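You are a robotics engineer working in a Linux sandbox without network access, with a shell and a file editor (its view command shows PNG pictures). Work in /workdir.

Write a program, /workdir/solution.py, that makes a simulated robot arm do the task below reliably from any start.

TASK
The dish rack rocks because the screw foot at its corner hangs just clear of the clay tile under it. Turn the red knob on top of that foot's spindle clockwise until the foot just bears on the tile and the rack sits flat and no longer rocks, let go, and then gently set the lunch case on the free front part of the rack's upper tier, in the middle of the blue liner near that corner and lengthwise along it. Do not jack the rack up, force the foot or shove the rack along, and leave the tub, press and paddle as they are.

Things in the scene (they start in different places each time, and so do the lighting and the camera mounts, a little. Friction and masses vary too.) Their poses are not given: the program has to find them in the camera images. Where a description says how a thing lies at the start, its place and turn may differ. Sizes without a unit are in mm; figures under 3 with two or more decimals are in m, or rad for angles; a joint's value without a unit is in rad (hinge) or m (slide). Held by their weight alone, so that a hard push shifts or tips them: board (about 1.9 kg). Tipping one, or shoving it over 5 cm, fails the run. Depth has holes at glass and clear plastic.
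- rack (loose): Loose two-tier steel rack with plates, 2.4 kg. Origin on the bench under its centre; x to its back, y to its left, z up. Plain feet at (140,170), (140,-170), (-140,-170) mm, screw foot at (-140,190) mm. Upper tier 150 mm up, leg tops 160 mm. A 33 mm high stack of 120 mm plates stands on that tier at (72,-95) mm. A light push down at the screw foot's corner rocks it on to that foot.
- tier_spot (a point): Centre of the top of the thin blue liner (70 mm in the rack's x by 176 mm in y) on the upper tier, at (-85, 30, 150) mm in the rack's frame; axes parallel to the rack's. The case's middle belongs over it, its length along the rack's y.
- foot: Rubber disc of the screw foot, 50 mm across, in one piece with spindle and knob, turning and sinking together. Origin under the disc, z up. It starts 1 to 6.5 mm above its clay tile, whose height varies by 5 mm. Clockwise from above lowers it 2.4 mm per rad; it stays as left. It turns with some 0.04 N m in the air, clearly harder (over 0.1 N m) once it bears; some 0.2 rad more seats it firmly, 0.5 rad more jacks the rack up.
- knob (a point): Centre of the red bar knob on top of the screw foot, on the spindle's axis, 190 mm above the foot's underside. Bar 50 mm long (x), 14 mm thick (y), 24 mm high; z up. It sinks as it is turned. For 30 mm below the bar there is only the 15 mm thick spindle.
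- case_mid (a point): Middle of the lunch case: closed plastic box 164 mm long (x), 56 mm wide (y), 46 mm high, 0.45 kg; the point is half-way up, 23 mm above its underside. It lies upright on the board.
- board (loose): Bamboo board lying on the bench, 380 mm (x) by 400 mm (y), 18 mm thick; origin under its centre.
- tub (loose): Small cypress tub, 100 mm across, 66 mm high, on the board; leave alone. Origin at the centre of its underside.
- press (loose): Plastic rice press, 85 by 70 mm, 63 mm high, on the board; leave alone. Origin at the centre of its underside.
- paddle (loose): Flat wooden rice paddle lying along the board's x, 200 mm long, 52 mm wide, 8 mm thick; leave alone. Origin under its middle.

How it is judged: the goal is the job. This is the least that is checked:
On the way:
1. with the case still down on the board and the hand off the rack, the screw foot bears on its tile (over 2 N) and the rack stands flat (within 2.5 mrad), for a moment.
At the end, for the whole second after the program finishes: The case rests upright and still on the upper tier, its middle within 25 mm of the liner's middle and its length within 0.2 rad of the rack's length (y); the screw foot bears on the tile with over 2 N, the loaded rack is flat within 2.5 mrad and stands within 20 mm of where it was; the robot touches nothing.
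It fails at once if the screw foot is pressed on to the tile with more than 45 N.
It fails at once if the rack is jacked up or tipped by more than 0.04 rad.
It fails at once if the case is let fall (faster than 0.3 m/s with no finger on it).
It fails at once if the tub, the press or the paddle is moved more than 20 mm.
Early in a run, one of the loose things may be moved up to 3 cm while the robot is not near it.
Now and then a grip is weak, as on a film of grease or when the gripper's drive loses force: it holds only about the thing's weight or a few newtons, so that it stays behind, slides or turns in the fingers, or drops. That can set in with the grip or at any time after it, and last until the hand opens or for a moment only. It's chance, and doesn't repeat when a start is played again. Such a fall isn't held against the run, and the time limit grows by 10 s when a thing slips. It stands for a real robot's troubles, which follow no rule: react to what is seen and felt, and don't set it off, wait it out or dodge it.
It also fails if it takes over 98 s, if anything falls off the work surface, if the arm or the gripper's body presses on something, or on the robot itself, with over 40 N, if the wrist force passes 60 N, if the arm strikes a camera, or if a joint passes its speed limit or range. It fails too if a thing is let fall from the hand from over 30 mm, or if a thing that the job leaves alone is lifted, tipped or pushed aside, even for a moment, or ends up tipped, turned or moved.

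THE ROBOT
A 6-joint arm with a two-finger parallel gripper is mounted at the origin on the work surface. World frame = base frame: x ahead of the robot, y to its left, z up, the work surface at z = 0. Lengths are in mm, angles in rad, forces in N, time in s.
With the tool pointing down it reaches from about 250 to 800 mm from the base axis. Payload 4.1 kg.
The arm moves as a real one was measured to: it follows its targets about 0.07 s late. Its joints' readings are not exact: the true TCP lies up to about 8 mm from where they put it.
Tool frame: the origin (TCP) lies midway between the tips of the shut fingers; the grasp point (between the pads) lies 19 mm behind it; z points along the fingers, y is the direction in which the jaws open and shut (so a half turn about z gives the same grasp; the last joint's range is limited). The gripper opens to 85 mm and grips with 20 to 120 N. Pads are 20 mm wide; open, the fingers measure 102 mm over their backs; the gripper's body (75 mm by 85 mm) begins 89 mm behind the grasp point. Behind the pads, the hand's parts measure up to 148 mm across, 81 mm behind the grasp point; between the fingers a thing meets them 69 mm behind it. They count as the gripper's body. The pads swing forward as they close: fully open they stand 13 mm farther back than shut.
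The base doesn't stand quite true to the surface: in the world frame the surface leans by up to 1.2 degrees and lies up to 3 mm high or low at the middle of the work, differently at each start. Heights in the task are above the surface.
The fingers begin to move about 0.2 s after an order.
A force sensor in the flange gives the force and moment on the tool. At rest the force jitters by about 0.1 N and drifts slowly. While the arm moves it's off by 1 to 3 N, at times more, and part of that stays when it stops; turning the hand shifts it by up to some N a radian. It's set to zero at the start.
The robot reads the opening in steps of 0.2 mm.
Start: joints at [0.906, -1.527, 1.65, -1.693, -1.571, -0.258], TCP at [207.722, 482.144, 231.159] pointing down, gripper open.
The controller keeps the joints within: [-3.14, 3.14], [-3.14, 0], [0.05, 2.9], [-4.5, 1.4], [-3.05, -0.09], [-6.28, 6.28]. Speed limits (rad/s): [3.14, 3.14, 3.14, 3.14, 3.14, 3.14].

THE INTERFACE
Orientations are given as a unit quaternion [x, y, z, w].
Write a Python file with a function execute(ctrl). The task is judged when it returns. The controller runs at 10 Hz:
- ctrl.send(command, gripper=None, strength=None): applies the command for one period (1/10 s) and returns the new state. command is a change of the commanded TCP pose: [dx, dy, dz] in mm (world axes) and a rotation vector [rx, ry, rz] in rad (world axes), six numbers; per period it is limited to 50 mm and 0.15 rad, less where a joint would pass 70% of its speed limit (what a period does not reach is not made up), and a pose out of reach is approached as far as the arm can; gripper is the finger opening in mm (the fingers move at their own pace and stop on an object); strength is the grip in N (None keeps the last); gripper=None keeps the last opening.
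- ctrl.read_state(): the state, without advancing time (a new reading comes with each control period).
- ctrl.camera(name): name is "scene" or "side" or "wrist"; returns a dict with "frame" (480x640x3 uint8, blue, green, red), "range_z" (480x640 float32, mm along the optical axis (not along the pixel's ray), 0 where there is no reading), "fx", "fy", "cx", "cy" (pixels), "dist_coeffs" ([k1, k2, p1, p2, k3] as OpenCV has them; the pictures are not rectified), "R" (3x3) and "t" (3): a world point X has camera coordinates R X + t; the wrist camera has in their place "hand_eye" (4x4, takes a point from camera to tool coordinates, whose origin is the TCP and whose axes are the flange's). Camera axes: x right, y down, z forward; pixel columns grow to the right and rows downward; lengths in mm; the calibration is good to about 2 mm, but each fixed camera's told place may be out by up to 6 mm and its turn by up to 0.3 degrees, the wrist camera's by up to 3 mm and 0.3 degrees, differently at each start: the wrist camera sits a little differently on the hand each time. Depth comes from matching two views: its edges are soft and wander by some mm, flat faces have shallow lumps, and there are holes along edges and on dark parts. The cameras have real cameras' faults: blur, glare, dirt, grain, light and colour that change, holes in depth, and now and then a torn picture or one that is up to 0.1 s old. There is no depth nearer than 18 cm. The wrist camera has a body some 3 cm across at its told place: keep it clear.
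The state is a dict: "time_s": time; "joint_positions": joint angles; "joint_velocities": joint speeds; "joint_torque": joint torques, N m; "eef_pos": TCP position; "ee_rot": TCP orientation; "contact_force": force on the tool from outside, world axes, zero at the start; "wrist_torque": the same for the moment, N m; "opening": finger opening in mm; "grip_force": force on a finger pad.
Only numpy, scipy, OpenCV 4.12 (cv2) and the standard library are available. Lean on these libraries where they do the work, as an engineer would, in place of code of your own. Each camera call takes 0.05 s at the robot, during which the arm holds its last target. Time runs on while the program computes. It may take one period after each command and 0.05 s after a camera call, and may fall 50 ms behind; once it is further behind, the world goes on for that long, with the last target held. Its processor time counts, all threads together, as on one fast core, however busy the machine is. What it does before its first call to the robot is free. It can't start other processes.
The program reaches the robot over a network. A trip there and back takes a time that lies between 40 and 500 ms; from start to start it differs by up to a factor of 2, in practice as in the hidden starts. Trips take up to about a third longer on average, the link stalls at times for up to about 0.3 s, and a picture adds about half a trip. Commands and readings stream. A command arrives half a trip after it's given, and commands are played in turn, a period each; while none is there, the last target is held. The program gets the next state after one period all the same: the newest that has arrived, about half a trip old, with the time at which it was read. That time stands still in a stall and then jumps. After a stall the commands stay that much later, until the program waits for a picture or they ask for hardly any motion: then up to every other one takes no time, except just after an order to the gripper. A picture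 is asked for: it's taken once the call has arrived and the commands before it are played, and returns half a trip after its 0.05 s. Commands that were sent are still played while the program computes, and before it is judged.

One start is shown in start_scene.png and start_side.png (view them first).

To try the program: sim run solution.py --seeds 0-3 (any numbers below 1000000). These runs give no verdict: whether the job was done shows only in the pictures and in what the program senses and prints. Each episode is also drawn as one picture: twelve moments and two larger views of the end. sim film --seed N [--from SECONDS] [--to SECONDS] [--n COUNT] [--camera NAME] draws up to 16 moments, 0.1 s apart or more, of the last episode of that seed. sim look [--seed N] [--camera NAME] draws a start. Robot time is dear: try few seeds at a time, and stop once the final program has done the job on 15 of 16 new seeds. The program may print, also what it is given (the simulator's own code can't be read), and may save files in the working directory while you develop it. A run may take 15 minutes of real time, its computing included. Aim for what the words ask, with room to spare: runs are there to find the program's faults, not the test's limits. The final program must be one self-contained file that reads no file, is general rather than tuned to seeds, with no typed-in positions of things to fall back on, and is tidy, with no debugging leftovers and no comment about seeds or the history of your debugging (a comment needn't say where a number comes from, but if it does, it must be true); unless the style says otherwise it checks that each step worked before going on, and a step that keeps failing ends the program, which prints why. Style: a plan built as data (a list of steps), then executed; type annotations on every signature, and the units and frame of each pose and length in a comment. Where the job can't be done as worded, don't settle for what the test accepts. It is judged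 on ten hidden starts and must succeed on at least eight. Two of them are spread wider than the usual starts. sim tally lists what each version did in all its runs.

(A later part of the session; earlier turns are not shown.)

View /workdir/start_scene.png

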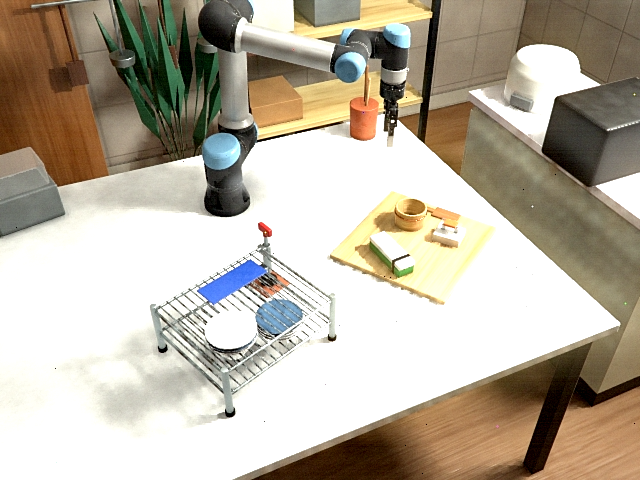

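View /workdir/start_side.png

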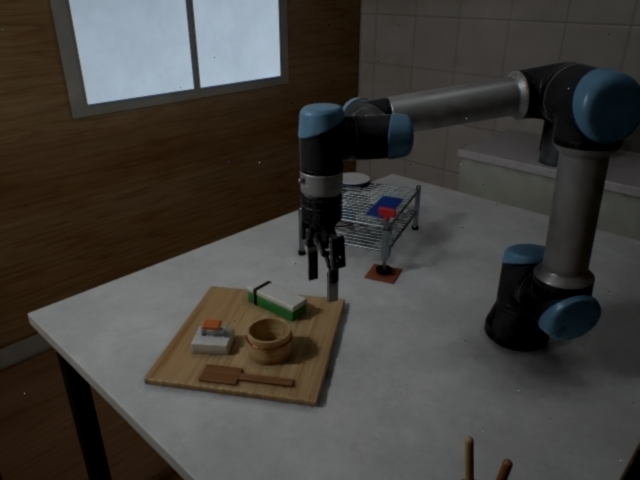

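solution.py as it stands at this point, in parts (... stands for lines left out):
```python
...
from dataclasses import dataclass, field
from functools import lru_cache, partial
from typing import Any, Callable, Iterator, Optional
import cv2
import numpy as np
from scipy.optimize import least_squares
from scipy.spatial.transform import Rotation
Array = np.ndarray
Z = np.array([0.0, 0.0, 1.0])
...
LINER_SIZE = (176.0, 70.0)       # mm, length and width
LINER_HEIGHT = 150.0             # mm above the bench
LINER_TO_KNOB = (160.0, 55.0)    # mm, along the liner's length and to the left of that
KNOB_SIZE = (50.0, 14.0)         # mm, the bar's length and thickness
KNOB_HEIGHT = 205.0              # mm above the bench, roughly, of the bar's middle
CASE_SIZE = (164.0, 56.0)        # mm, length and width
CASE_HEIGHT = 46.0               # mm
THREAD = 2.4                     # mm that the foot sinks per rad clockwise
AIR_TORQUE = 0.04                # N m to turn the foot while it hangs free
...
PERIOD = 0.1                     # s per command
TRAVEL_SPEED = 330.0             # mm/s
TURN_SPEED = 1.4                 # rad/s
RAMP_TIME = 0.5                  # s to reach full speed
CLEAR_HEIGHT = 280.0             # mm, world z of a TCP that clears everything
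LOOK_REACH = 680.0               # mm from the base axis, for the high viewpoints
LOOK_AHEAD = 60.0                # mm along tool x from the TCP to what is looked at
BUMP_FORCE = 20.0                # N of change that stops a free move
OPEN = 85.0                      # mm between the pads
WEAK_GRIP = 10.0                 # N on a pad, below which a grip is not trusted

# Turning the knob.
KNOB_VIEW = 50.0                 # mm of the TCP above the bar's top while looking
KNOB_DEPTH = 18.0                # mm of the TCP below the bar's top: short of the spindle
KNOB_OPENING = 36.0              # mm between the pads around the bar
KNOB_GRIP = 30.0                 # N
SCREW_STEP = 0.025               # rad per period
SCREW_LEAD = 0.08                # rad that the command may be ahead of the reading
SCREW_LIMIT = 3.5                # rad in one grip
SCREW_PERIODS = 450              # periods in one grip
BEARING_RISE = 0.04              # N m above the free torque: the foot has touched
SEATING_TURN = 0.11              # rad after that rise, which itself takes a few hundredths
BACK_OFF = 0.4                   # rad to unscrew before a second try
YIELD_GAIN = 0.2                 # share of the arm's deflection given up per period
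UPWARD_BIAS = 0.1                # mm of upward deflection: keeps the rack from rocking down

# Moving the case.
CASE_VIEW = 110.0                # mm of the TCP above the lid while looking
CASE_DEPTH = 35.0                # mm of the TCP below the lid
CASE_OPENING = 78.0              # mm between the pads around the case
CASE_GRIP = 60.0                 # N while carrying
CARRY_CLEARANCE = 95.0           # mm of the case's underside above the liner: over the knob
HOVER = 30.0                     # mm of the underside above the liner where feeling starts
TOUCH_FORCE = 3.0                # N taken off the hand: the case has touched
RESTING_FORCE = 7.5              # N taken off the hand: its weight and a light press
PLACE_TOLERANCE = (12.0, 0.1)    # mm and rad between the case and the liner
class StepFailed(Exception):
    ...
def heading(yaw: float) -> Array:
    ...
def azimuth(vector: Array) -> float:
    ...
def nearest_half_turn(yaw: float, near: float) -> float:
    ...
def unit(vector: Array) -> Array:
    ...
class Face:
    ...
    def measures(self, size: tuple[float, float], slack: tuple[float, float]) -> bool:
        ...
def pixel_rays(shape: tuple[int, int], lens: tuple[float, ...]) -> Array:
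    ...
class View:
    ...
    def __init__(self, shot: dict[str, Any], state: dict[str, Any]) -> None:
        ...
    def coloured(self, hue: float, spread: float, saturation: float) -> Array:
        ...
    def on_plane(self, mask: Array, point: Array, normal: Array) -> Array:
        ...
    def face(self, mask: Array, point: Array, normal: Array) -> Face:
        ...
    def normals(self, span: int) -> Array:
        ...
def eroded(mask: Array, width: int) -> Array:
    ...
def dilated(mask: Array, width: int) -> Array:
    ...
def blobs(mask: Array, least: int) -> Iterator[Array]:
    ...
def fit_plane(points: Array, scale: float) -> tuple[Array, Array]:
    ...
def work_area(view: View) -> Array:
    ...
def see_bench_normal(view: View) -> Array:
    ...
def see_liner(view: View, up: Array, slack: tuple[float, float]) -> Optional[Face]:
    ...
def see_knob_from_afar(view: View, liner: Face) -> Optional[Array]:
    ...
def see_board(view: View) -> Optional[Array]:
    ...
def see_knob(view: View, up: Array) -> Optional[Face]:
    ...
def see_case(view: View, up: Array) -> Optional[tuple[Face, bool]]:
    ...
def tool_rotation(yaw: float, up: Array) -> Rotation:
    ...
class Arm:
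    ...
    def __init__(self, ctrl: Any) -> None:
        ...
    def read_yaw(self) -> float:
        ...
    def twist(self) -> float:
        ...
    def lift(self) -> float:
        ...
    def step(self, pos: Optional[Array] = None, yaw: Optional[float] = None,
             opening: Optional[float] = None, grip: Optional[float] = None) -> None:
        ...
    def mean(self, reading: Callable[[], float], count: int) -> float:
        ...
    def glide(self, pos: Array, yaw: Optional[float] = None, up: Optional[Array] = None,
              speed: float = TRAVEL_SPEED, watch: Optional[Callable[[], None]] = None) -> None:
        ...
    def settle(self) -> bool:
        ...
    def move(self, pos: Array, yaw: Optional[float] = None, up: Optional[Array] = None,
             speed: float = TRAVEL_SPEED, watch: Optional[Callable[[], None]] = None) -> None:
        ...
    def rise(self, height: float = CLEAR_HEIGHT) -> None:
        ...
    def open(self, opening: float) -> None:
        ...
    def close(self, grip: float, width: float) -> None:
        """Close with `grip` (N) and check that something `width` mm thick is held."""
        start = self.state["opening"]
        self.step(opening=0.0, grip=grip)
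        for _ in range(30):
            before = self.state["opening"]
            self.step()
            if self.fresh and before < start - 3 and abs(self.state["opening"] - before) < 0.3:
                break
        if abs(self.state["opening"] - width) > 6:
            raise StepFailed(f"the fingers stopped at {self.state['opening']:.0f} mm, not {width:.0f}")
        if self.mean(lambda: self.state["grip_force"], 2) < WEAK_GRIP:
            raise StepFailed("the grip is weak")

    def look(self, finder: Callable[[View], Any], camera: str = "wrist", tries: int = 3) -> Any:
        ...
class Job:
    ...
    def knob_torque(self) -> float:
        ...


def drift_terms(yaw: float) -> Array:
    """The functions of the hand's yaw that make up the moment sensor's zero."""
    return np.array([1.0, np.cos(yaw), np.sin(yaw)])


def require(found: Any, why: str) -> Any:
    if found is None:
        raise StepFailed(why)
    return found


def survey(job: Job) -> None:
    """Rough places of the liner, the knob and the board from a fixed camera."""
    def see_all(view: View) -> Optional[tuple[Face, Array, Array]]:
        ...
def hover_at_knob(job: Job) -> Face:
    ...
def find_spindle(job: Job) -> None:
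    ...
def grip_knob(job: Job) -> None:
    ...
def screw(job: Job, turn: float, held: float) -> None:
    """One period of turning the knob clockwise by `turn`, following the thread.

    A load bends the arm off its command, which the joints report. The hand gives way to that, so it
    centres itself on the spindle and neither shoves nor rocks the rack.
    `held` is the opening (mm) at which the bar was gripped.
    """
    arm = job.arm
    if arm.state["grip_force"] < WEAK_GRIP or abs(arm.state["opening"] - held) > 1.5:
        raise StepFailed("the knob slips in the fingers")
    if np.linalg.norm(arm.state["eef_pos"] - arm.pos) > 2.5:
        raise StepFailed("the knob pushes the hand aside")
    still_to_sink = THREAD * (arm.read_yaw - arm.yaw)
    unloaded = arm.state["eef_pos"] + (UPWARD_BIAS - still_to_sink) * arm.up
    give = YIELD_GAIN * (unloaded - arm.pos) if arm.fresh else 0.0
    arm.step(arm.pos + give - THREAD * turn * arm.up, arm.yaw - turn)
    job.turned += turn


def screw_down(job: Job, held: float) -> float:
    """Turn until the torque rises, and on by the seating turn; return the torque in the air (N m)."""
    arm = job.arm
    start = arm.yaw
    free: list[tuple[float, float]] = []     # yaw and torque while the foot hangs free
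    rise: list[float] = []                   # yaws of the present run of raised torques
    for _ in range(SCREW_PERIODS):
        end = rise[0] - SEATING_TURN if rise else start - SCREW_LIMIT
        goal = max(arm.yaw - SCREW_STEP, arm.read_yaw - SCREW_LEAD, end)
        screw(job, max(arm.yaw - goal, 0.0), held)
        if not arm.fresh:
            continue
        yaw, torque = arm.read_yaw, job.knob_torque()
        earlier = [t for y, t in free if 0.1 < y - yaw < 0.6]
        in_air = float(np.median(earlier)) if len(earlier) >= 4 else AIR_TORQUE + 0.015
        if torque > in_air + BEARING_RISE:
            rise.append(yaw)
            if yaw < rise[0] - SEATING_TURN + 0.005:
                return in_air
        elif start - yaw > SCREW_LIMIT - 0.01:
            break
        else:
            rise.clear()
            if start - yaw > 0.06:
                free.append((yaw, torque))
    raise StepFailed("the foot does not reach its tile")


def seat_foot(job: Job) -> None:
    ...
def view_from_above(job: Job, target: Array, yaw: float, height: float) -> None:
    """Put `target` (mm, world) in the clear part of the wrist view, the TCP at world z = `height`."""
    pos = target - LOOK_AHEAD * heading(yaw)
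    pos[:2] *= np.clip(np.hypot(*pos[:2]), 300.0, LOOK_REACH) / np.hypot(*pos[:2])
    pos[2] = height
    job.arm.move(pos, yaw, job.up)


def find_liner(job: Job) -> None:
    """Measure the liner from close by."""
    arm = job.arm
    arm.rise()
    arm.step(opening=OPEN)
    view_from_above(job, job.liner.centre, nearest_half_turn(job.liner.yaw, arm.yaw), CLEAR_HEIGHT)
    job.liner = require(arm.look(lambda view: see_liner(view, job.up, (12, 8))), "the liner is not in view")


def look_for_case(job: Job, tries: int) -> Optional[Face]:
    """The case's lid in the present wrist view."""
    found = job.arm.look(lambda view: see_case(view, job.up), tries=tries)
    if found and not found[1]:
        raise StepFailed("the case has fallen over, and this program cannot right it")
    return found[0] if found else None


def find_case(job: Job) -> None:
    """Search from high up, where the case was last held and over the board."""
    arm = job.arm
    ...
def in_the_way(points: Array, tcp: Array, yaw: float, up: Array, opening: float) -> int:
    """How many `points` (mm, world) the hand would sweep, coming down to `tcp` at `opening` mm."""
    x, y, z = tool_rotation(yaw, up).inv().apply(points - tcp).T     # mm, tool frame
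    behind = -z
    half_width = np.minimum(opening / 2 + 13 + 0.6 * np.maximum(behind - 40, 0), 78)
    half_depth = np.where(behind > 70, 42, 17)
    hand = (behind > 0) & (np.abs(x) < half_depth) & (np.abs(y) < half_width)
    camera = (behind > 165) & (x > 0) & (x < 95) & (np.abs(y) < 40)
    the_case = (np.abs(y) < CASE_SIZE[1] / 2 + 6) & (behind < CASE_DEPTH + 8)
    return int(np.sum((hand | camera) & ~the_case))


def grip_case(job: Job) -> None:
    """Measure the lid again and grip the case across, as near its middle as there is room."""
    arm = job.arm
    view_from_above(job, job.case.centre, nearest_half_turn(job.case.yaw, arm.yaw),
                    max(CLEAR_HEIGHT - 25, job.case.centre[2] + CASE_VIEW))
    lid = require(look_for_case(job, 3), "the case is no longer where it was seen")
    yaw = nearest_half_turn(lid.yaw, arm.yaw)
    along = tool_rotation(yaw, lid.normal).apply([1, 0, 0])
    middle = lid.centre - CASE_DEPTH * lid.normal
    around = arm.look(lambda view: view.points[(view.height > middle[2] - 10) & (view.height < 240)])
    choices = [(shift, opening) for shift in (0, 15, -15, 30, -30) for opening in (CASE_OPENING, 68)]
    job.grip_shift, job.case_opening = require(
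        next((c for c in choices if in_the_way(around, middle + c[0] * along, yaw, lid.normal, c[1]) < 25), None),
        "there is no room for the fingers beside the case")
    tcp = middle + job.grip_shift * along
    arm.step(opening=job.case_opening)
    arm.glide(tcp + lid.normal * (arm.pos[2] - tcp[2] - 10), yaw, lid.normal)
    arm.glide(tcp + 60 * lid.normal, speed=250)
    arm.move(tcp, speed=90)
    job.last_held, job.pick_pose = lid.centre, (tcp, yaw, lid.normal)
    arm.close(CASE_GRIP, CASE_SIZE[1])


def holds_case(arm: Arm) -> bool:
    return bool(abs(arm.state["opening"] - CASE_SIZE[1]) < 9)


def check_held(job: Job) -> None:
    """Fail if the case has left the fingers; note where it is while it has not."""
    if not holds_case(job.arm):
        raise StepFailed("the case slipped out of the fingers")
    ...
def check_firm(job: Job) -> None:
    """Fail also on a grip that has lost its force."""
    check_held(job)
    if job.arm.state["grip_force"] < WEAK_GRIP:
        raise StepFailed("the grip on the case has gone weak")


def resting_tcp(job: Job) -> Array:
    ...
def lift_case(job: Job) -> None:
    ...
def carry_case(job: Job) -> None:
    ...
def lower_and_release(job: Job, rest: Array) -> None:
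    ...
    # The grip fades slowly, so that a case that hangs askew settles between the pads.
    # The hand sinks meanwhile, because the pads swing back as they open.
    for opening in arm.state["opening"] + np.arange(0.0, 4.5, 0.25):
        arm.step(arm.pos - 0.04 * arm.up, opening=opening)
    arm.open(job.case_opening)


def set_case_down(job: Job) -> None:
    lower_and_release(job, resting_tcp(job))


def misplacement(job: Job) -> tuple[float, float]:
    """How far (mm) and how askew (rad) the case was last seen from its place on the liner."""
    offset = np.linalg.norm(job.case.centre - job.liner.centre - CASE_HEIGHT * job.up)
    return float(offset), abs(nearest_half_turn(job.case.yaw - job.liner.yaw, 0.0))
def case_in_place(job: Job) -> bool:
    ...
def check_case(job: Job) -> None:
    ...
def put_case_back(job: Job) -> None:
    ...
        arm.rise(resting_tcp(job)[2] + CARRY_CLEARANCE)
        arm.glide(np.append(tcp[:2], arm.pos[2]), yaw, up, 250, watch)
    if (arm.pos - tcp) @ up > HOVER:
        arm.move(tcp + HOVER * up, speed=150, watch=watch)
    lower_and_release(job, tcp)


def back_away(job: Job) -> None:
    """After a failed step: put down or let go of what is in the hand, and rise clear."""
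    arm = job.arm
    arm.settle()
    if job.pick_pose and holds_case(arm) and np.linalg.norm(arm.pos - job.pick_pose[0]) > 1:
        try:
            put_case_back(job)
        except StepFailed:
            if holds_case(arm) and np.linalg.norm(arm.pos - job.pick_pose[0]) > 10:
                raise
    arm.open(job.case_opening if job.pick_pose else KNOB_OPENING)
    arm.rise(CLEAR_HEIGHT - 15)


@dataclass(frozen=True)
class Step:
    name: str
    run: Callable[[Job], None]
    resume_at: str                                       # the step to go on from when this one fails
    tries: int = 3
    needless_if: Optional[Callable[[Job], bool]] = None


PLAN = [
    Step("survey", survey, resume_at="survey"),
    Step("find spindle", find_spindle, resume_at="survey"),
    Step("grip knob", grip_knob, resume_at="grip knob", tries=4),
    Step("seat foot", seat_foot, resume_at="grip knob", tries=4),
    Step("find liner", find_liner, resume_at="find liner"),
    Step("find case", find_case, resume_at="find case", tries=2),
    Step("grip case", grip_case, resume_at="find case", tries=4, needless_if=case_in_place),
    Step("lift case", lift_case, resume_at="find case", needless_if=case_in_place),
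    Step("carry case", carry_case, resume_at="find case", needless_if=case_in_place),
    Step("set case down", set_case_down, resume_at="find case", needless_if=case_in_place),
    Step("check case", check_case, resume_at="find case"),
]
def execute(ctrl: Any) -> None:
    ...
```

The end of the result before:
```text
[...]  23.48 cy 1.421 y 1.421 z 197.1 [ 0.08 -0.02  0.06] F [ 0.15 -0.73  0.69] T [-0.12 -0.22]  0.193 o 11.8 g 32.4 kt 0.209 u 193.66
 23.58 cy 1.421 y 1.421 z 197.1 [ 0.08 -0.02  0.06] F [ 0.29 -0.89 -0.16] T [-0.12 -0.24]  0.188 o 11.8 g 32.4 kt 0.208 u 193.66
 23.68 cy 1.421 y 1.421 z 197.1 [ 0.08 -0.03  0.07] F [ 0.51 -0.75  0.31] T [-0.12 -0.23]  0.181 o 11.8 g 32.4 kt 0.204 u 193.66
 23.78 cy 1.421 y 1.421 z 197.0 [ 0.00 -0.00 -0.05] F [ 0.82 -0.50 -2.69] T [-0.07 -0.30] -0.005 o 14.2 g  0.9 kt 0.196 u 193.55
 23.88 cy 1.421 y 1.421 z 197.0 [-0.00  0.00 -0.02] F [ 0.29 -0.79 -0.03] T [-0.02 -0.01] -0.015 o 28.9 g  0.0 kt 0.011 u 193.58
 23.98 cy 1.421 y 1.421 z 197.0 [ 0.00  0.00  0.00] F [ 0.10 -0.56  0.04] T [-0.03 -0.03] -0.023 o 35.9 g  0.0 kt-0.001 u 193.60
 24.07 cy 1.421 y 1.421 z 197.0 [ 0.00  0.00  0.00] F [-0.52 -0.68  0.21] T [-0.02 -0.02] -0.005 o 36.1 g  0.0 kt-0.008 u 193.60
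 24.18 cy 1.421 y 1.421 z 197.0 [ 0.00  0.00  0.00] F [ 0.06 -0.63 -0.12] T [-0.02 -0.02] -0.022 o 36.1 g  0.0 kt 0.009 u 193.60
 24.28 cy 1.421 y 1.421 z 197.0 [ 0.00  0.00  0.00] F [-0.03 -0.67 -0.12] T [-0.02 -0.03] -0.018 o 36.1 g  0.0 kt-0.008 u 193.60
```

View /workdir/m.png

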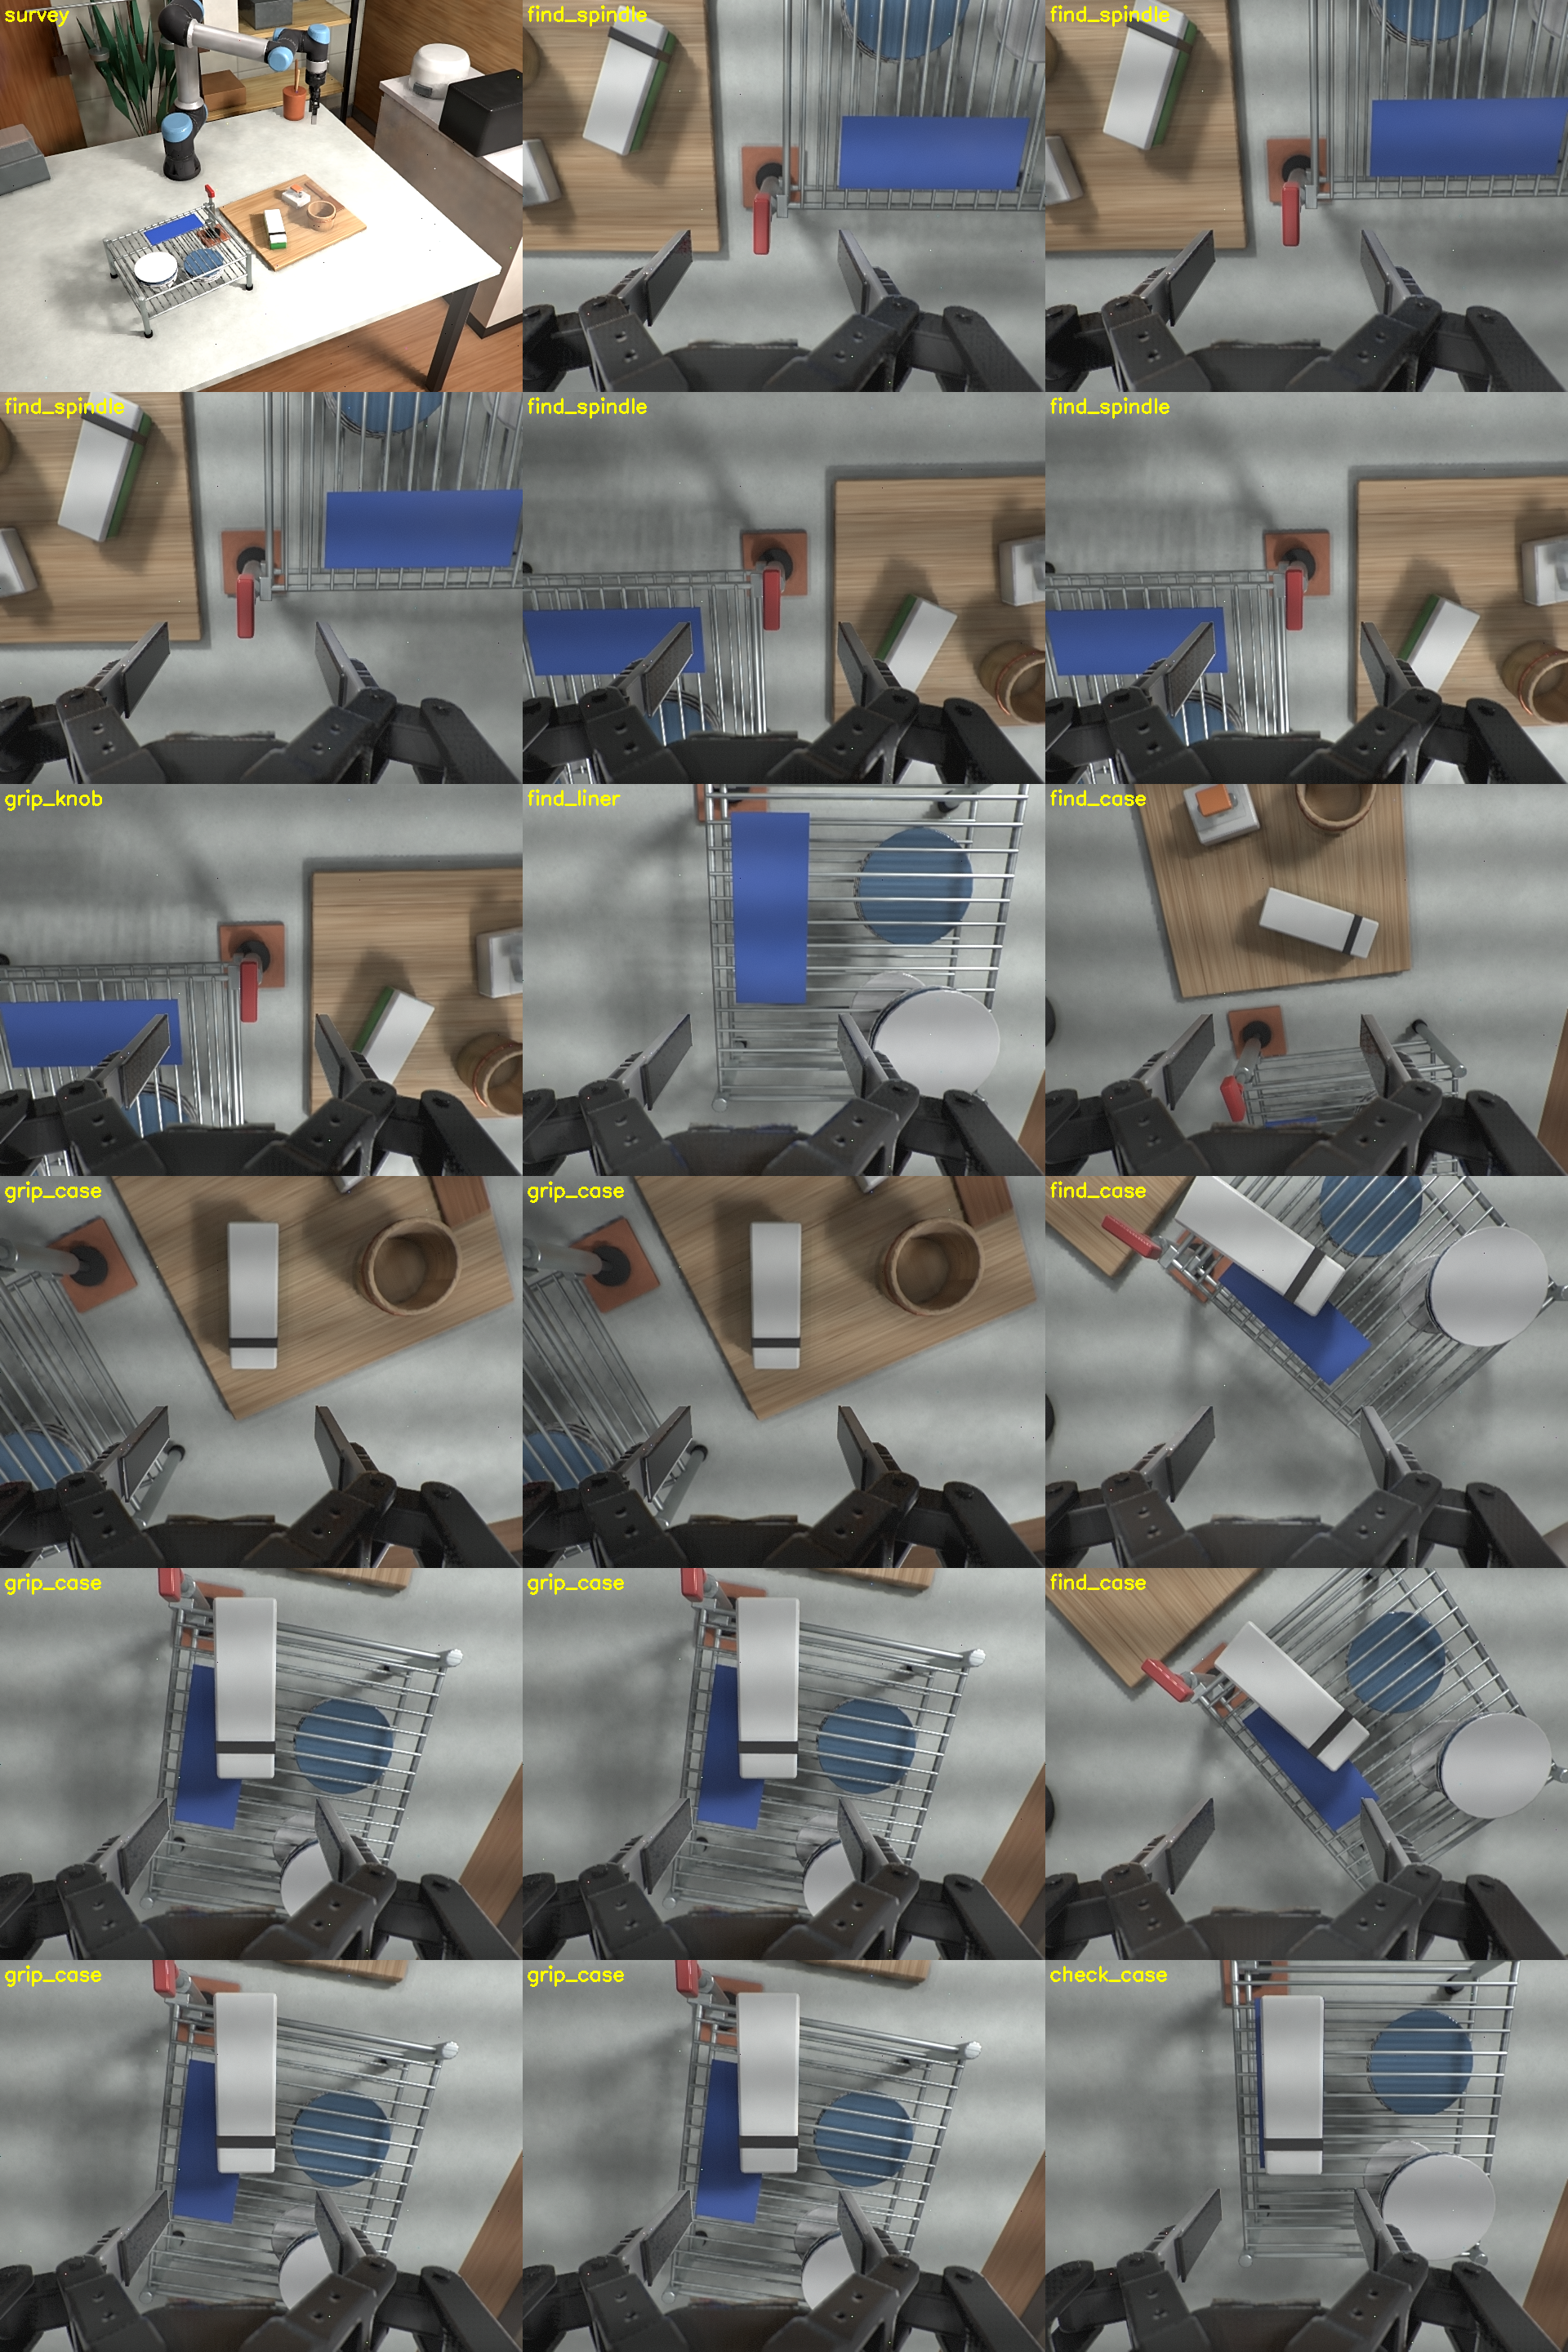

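```bash
cd /workdir; python3 - <<'E'
s=open('solution.py').read()
def rep(a,b):
    global s
    assert s.count(a)==1,a
    s=s.replace(a,b)
rep("WEAK_GRIP = 10.0                 # N on a pad, below which a grip is not trusted","FIRM_SHARE = 0.7                 # of the ordered grip force, below which a grip counts as weak")
rep('2) < WEAK_GRIP:','2) < FIRM_SHARE * grip:')
rep('< WEAK_GRIP or','< FIRM_SHARE * KNOB_GRIP or')
rep('< WEAK_GRIP:','< FIRM_SHARE * CASE_GRIP:')
rep("SEATING_TURN = 0.11 ","SEATING_TURN = 0.12 ")
a=s.index("    start = arm.yaw\n    free:"); b=s.index('    raise StepFailed("the foot does not reach')
s=s[:a]+'''    start = last_free = arm.yaw
    free: list[tuple[float, float]] = []     # yaw and torque while the foot hangs free
    seated: Optional[float] = None           # the yaw to stop at, as long as the torque stays raised
    for _ in range(SCREW_PERIODS):
        end = start - SCREW_LIMIT if seated is None else seated
        goal = max(arm.yaw - SCREW_STEP, arm.read_yaw - SCREW_LEAD, end)
        screw(job, max(arm.yaw - goal, 0.0), held)
        if not arm.fresh:
            continue
        yaw, torque = arm.read_yaw, job.knob_torque()
        earlier = [t for y, t in free if 0.1 < y - yaw < 0.6]
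        in_air = float(np.median(earlier)) if len(earlier) >= 4 else AIR_TORQUE + 0.015
        if torque > in_air + BEARING_RISE:
            if seated is None:
                seated = (last_free + yaw) / 2 - SEATING_TURN
            if yaw < seated + 0.005:
                return in_air
        elif start - yaw > SCREW_LIMIT - 0.01:
            break
        else:
            seated, last_free = None, yaw
            if start - yaw > 0.06:
                free.append((yaw, torque))
'''+s[b:]
a=s.index("def find_liner("); b=s.index("def look_for_case(")
s=s[:a]+'''def find_liner(job: Job) -> None:
    """Measure the liner from close by, and from elsewhere if that fails."""
    arm = job.arm
    arm.rise()
    arm.step(opening=OPEN)
    yaw = nearest_half_turn(job.liner.yaw, arm.yaw)
    for turn, height in ((0.0, CLEAR_HEIGHT), (-np.pi / 2, CLEAR_HEIGHT + 40)):
        view_from_above(job, job.liner.centre, yaw + turn, height)
        if liner := arm.look(lambda view: see_liner(view, job.up, (12, 8))):
            job.liner = liner
            return
    raise StepFailed("the liner is not in view")


'''+s[b:]
rep('''    job.grip_shift, job.case_opening = require(
        next((c for c in choices if in_the_way(around, middle + c[0] * along, yaw, lid.normal, c[1]) < 25), None),
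        "there is no room for the fingers beside the case")
''','''    roomy = ((shift, opening) for shift, opening in choices
             if in_the_way(around, middle + shift * along, yaw, lid.normal, opening) < 25)
    job.grip_shift, job.case_opening = require(next(roomy, None), "there is no room beside the case")
''')
rep('''def set_case_down(job: Job) -> None:
''','''def set_case_down(job: Job) -> None:
    """Set the case on the liner."""
''')
rep('''def require(found: Any, why: str) -> Any:
''','''def require(found: Any, why: str) -> Any:
    """Pass `found` on; fail the step if it is None."""
''')
rep('''class Step:
''','''class Step:
    """One entry of the plan."""
''')
rep('''    if job.pick_pose and holds_case(arm) and np.linalg.norm(arm.pos - job.pick_pose[0]) > 1:
        try:
            put_case_back(job)
        except StepFailed:
            if holds_case(arm) and np.linalg.norm(arm.pos - job.pick_pose[0]) > 10:
                raise
''','''    if holds_case_aloft(job, 1.0):
        try:
            put_case_back(job)
        except StepFailed:
            if holds_case_aloft(job, 10.0):
                raise
''')
rep('''def back_away(''','''def holds_case_aloft(job: Job, margin: float) -> bool:
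    """Whether the hand holds the case more than `margin` mm from where it was picked up."""
    return bool(job.pick_pose and holds_case(job.arm)
                and np.linalg.norm(job.arm.pos - job.pick_pose[0]) > margin)


def back_away(''')
rep('''def holds_case(arm: Arm) -> bool:
''','''def holds_case(arm: Arm) -> bool:
    """Whether the fingers stand a case's width apart."""
''')
rep("    x, y, z = tool_rotation(yaw, up).inv().apply(points - tcp).T ","    x, y, z = ((points - tcp) @ tool_rotation(yaw, up).as_matrix()).T ")
open('solution.py','w').write(s)
E
awk 'length>112{print FILENAME": "FNR": "length}' solution.py; sim run solution.py --seeds 100-107
```

```text
seed 100: ran (40.12 s)
  peaks (forces smoothed over 0.04 s; joint_speed as a share of its limit): {'wrist_N': 15.54, 'joint_speed': 0.5}
  printed:
    foot seated after 0.99 rad: 0.19 N m, 0.04 N m in the air
    the case lies 4.7 mm and 0.009 rad off the liner's middle
    done after 38.6 s
seed 101: ran (41.26 s)
  peaks (forces smoothed over 0.04 s; joint_speed as a share of its limit): {'wrist_N': 14.19, 'joint_speed': 0.43}
  printed:
    foot seated after 0.92 rad: 0.19 N m, 0.04 N m in the air
    the case lies 4.0 mm and 0.004 rad off the liner's middle
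    done after 39.6 s
seed 102: ran (43.68 s)
  peaks (forces smoothed over 0.04 s; joint_speed as a share of its limit): {'wrist_N': 10.57, 'joint_speed': 0.43}
  printed:
    foot seated after 0.84 rad: 0.19 N m, 0.05 N m in the air
    the case lies 4.4 mm and 0.016 rad off the liner's middle
    done after 42.0 s
seed 103: ran (46.41 s)
  peaks (forces smoothed over 0.04 s; joint_speed as a share of its limit): {'wrist_N': 9.81, 'joint_speed': 0.44}
  printed:
    foot seated after 2.09 rad: 0.17 N m, 0.06 N m in the air
    the case lies 5.6 mm and 0.006 rad off the liner's middle
    done after 44.9 s
seed 104: ran (40.15 s)
  peaks (forces smoothed over 0.04 s; joint_speed as a share of its limit): {'wrist_N': 16.26, 'joint_speed': 0.43}
  printed:
    foot seated after 1.21 rad: 0.22 N m, 0.05 N m in the air
    the case lies 4.4 mm and 0.004 rad off the liner's middle
    done after 38.6 s
seed 105: ran (40.27 s)
  peaks (forces smoothed over 0.04 s; joint_speed as a share of its limit): {'wrist_N': 12.37, 'joint_speed': 0.43}
  printed:
    foot seated after 0.87 rad: 0.20 N m, 0.04 N m in the air
    the case lies 6.4 mm and 0.002 rad off the liner's middle
    done after 38.7 s
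seed 106: ran (48.78 s)
  peaks (forces smoothed over 0.04 s; joint_speed as a share of its limit): {'wrist_N': 13.31, 'joint_speed': 0.45}
  printed:
    foot seated after 2.10 rad: 0.17 N m, 0.06 N m in the air
    the case lies 3.8 mm and 0.009 rad off the liner's middle
    done after 47.2 s
seed 107: ran (45.4 s)
  peaks (forces smoothed over 0.04 s; joint_speed as a share of its limit): {'wrist_N': 14.47, 'joint_speed': 0.43}
  printed:
    foot seated after 1.77 rad: 0.21 N m, 0.04 N m in the air
    the case lies 4.2 mm and 0.008 rad off the liner's middle
    done after 43.8 s
seed 100 drawn, picture: /workdir/pics/film_24_100.png
seed 101 drawn, picture: /workdir/pics/film_24_101.png
seed 102 drawn, picture: /workdir/pics/film_24_102.png
seed 103 drawn, picture: /workdir/pics/film_24_103.png
seed 104 drawn, picture: /workdir/pics/film_24_104.png
seed 105 drawn, picture: /workdir/pics/film_24_105.png
seed 106 drawn, picture: /workdir/pics/film_24_106.png
seed 107 drawn, picture: /workdir/pics/film_24_107.png
8 run
```

```bash
cd /workdir; sim run solution.py --seeds 108-115; sim tally; python3 - <<'E'
import cv2,glob,numpy as np
I=[cv2.resize(cv2.imread(glob.glob(f'pics/film_*_{s}.png')[0])[675:],None,fx=.55,fy=.55,interpolation=cv2.INTER_AREA) for s in range(100,116)]
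I+= [I[0]*0]*2
cv2.imwrite('m.png',np.vstack([np.hstack(I[i:i+3]) for i in range(0,18,3)]))
E
```

View /workdir/m.png

```text
seed 108: ran (43.7 s)
  peaks (forces smoothed over 0.04 s; joint_speed as a share of its limit): {'wrist_N': 10.47, 'joint_speed': 0.43}
  printed:
    foot seated after 1.66 rad: 0.18 N m, 0.04 N m in the air
    the case lies 4.1 mm and 0.006 rad off the liner's middle
    done after 42.1 s
seed 109: ran (48.19 s)
  peaks (forces smoothed over 0.04 s; joint_speed as a share of its limit): {'wrist_N': 13.29, 'joint_speed': 0.55}
  printed:
    foot seated after 2.42 rad: 0.20 N m, 0.06 N m in the air
    the case lies 7.8 mm and 0.004 rad off the liner's middle
    done after 46.7 s
seed 110: ran (47.88 s)
  peaks (forces smoothed over 0.04 s; joint_speed as a share of its limit): {'wrist_N': 17.32, 'joint_speed': 0.53}
  printed:
    foot seated after 2.52 rad: 0.19 N m, 0.05 N m in the air
    the case lies 4.3 mm and 0.003 rad off the liner's middle
    done after 46.3 s
seed 111: ran (43.68 s)
  peaks (forces smoothed over 0.04 s; joint_speed as a share of its limit): {'wrist_N': 12.22, 'joint_speed': 0.47}
  printed:
    foot seated after 0.96 rad: 0.19 N m, 0.04 N m in the air
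    the case lies 4.5 mm and 0.002 rad off the liner's middle
    done after 42.1 s
seed 112: ran (42.53 s)
  peaks (forces smoothed over 0.04 s; joint_speed as a share of its limit): {'wrist_N': 11.88, 'joint_speed': 0.43}
  printed:
    foot seated after 1.04 rad: 0.18 N m, 0.04 N m in the air
    the case lies 6.0 mm and 0.000 rad off the liner's middle
    done after 41.0 s
seed 113: ran (45.22 s)
  peaks (forces smoothed over 0.04 s; joint_speed as a share of its limit): {'wrist_N': 12.26, 'joint_speed': 0.43}
  printed:
    foot seated after 1.73 rad: 0.19 N m, 0.08 N m in the air
    the case lies 5.3 mm and 0.002 rad off the liner's middle
    done after 43.6 s
seed 114: ran (47.11 s)
  peaks (forces smoothed over 0.04 s; joint_speed as a share of its limit): {'wrist_N': 12.41, 'joint_speed': 0.43}
  printed:
    foot seated after 1.81 rad: 0.19 N m, 0.05 N m in the air
    the case lies 4.3 mm and 0.002 rad off the liner's middle
    done after 45.5 s
seed 115: ran (45.38 s)
  peaks (forces smoothed over 0.04 s; joint_speed as a share of its limit): {'wrist_N': 17.91, 'joint_speed': 0.43}
  printed:
    foot seated after 1.43 rad: 0.20 N m, 0.04 N m in the air
    the case lies 3.9 mm and 0.001 rad off the liner's middle
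    done after 43.8 s
seed 108 drawn, picture: /workdir/pics/film_32_108.png
seed 109 drawn, picture: /workdir/pics/film_32_109.png
seed 110 drawn, picture: /workdir/pics/film_32_110.png
seed 111 drawn, picture: /workdir/pics/film_32_111.png
seed 112 drawn, picture: /workdir/pics/film_32_112.png
seed 113 drawn, picture: /workdir/pics/film_32_113.png
seed 114 drawn, picture: /workdir/pics/film_32_114.png
seed 115 drawn, picture: /workdir/pics/film_32_115.png
8 run
version 1, p0.py: 2 runs, on seeds 1-2; peak wrist force 0 N, highest fall 0 mm, largest shift of a thing to be left alone 0 mm
version 2, p1.py: 1 runs, on seeds 1; peak wrist force 1 N, highest fall 0 mm, largest shift of a thing to be left alone 0 mm
version 3, p1.py: 1 runs, on seeds 1; peak wrist force 7 N, highest fall 0 mm, largest shift of a thing to be left alone 0 mm
version 4, dev.py: 9 runs, on seeds 1-9; peak wrist force 17 N, highest fall 0 mm, largest shift of a thing to be left alone 0 mm
version 5, inj.py: 3 runs, on seeds 10-12; peak wrist force 15 N, highest fall 66 mm, largest shift of a thing to be left alone 1 mm
version 6, solution.py as it stands: 16 runs, on seeds 100-115; peak wrist force 18 N, highest fall 0 mm, largest shift of a thing to be left alone 0 mm
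```

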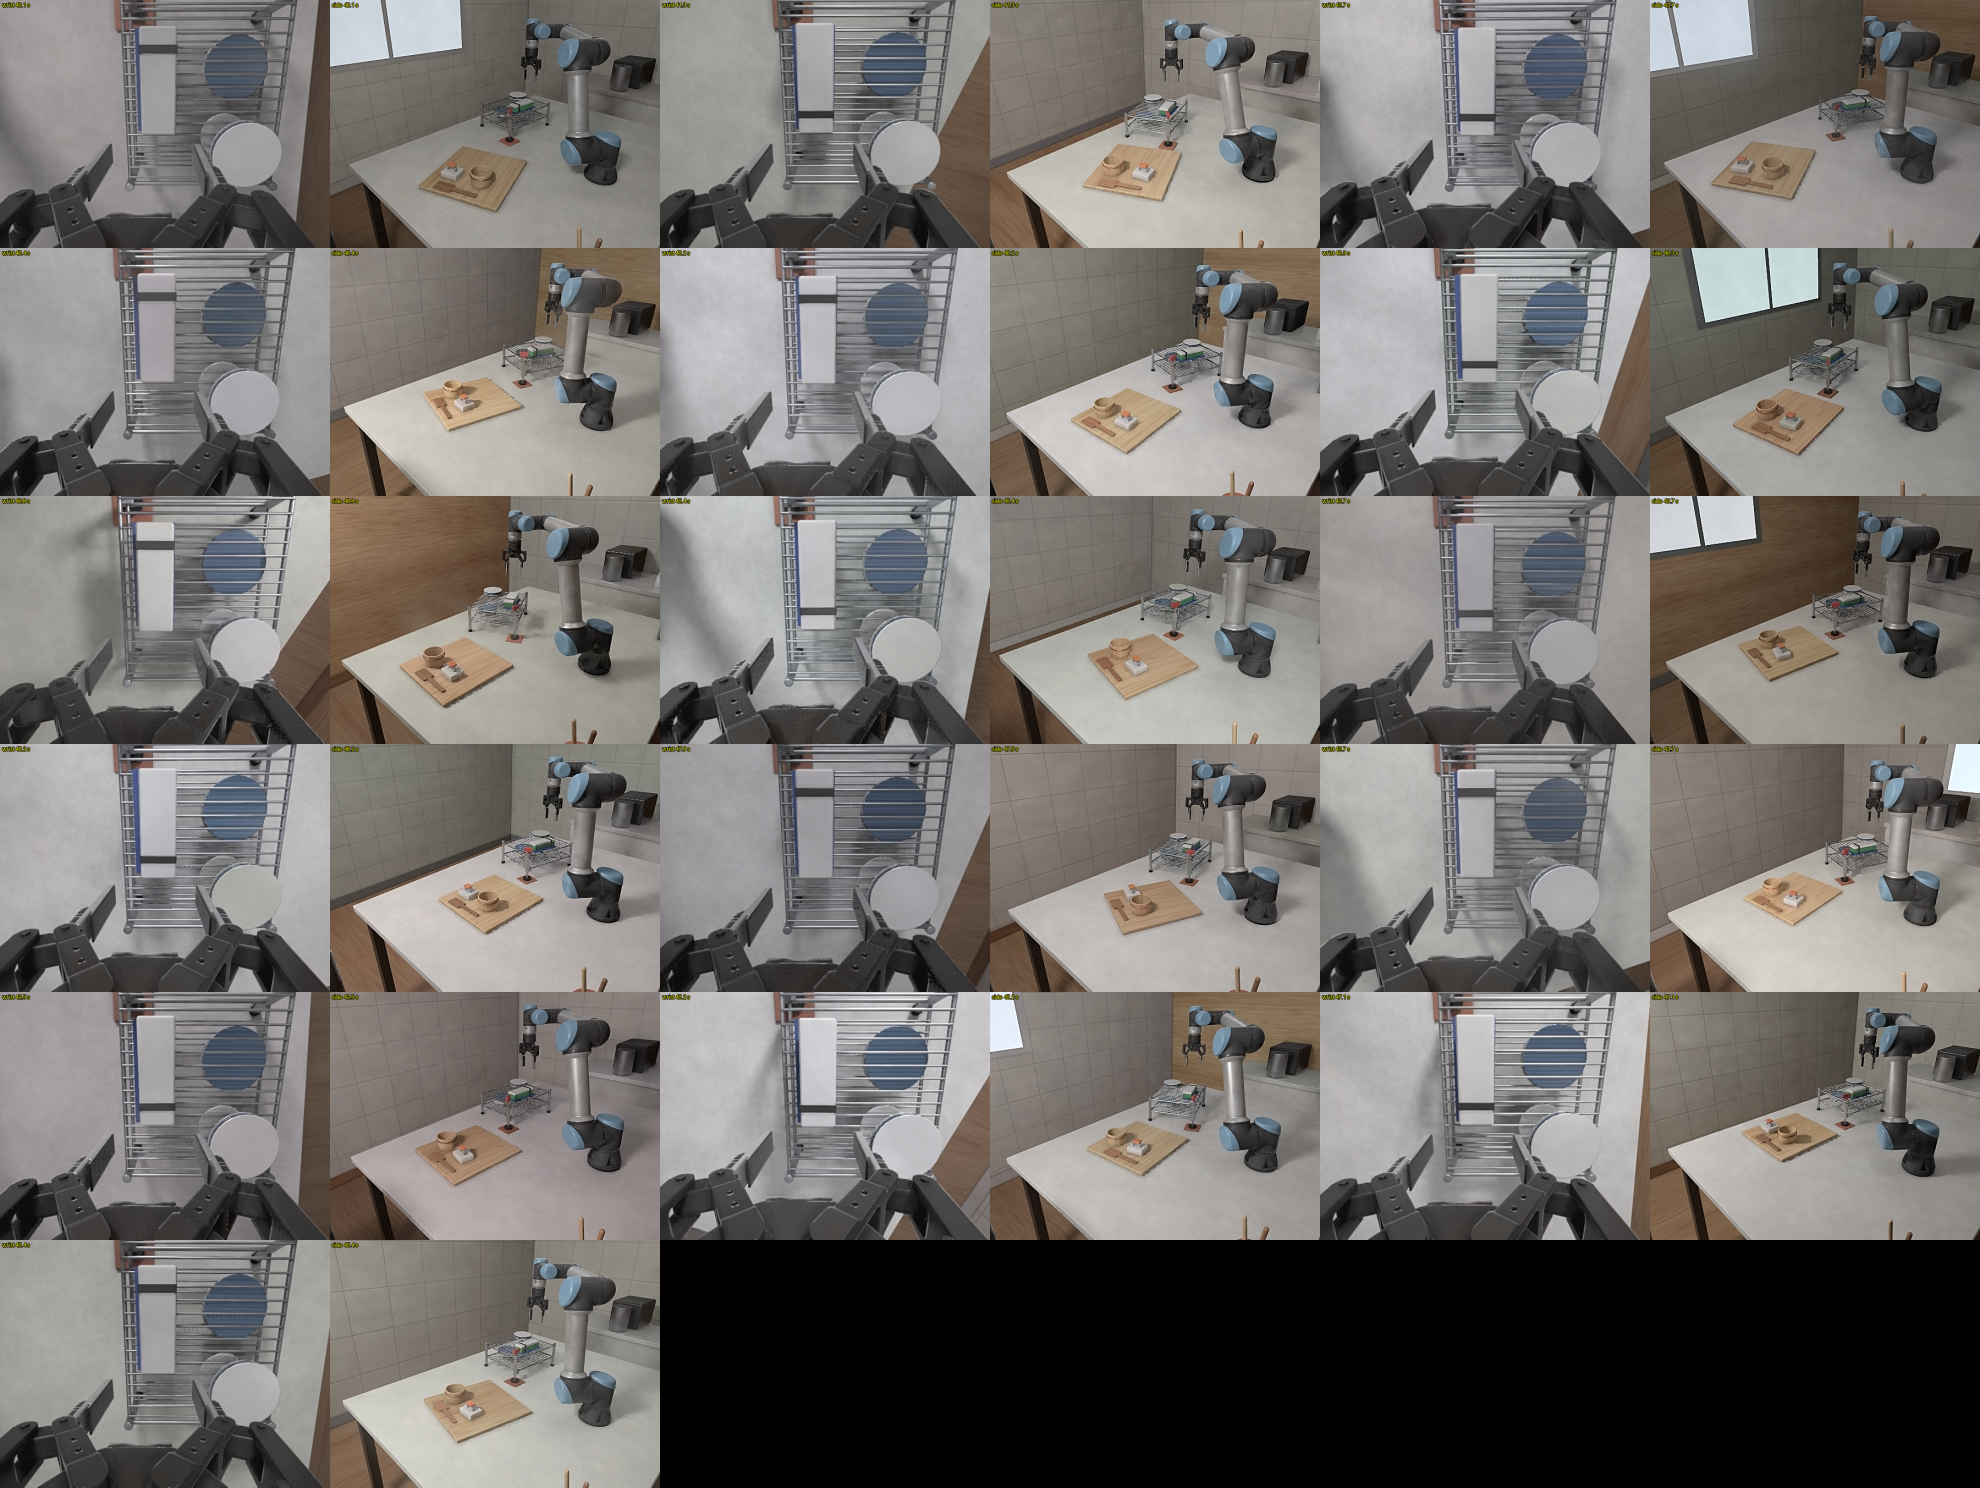

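```bash
cd /workdir; python3 - <<'E'
import ast,re
s=open('solution.py').read(); t=ast.parse(s)
for n in ast.walk(t):
    if isinstance(n,ast.FunctionDef):
        if n.returns is None or any(a.annotation is None and a.arg!='self' for a in n.args.args): print('unannotated',n.name)
        if len(re.findall(r'\b'+n.name+r'\b',s))<2: print('unused',n.name)
for c in re.findall(r'^([A-Z_]+) =',s,re.M):
    if len(re.findall(r'\b'+c+r'\b',s))<2: print('unused',c)
print(len(s.splitlines()),'lines', re.findall(r'(?i).*(?:seed|debug|pickle).*',s))
E
mkdir -p scratch; mv p0.py p1.py lib.py dev.py inj.py off.py show.py summ.py v.py mode m.png d scratch/; ls
```

```text
unused execute
828 lines ['    for seed in blobs(eroded(flat, 5), 400):', '        point, normal = fit_plane(view.points[seed], 1.5)', '        whole = next((m for m in blobs(dilated(eroded(level, 11), 11), 400) if np.any(m & seed)), None)']
pics
scratch
solution.py
start_scene.png
start_side.png
```

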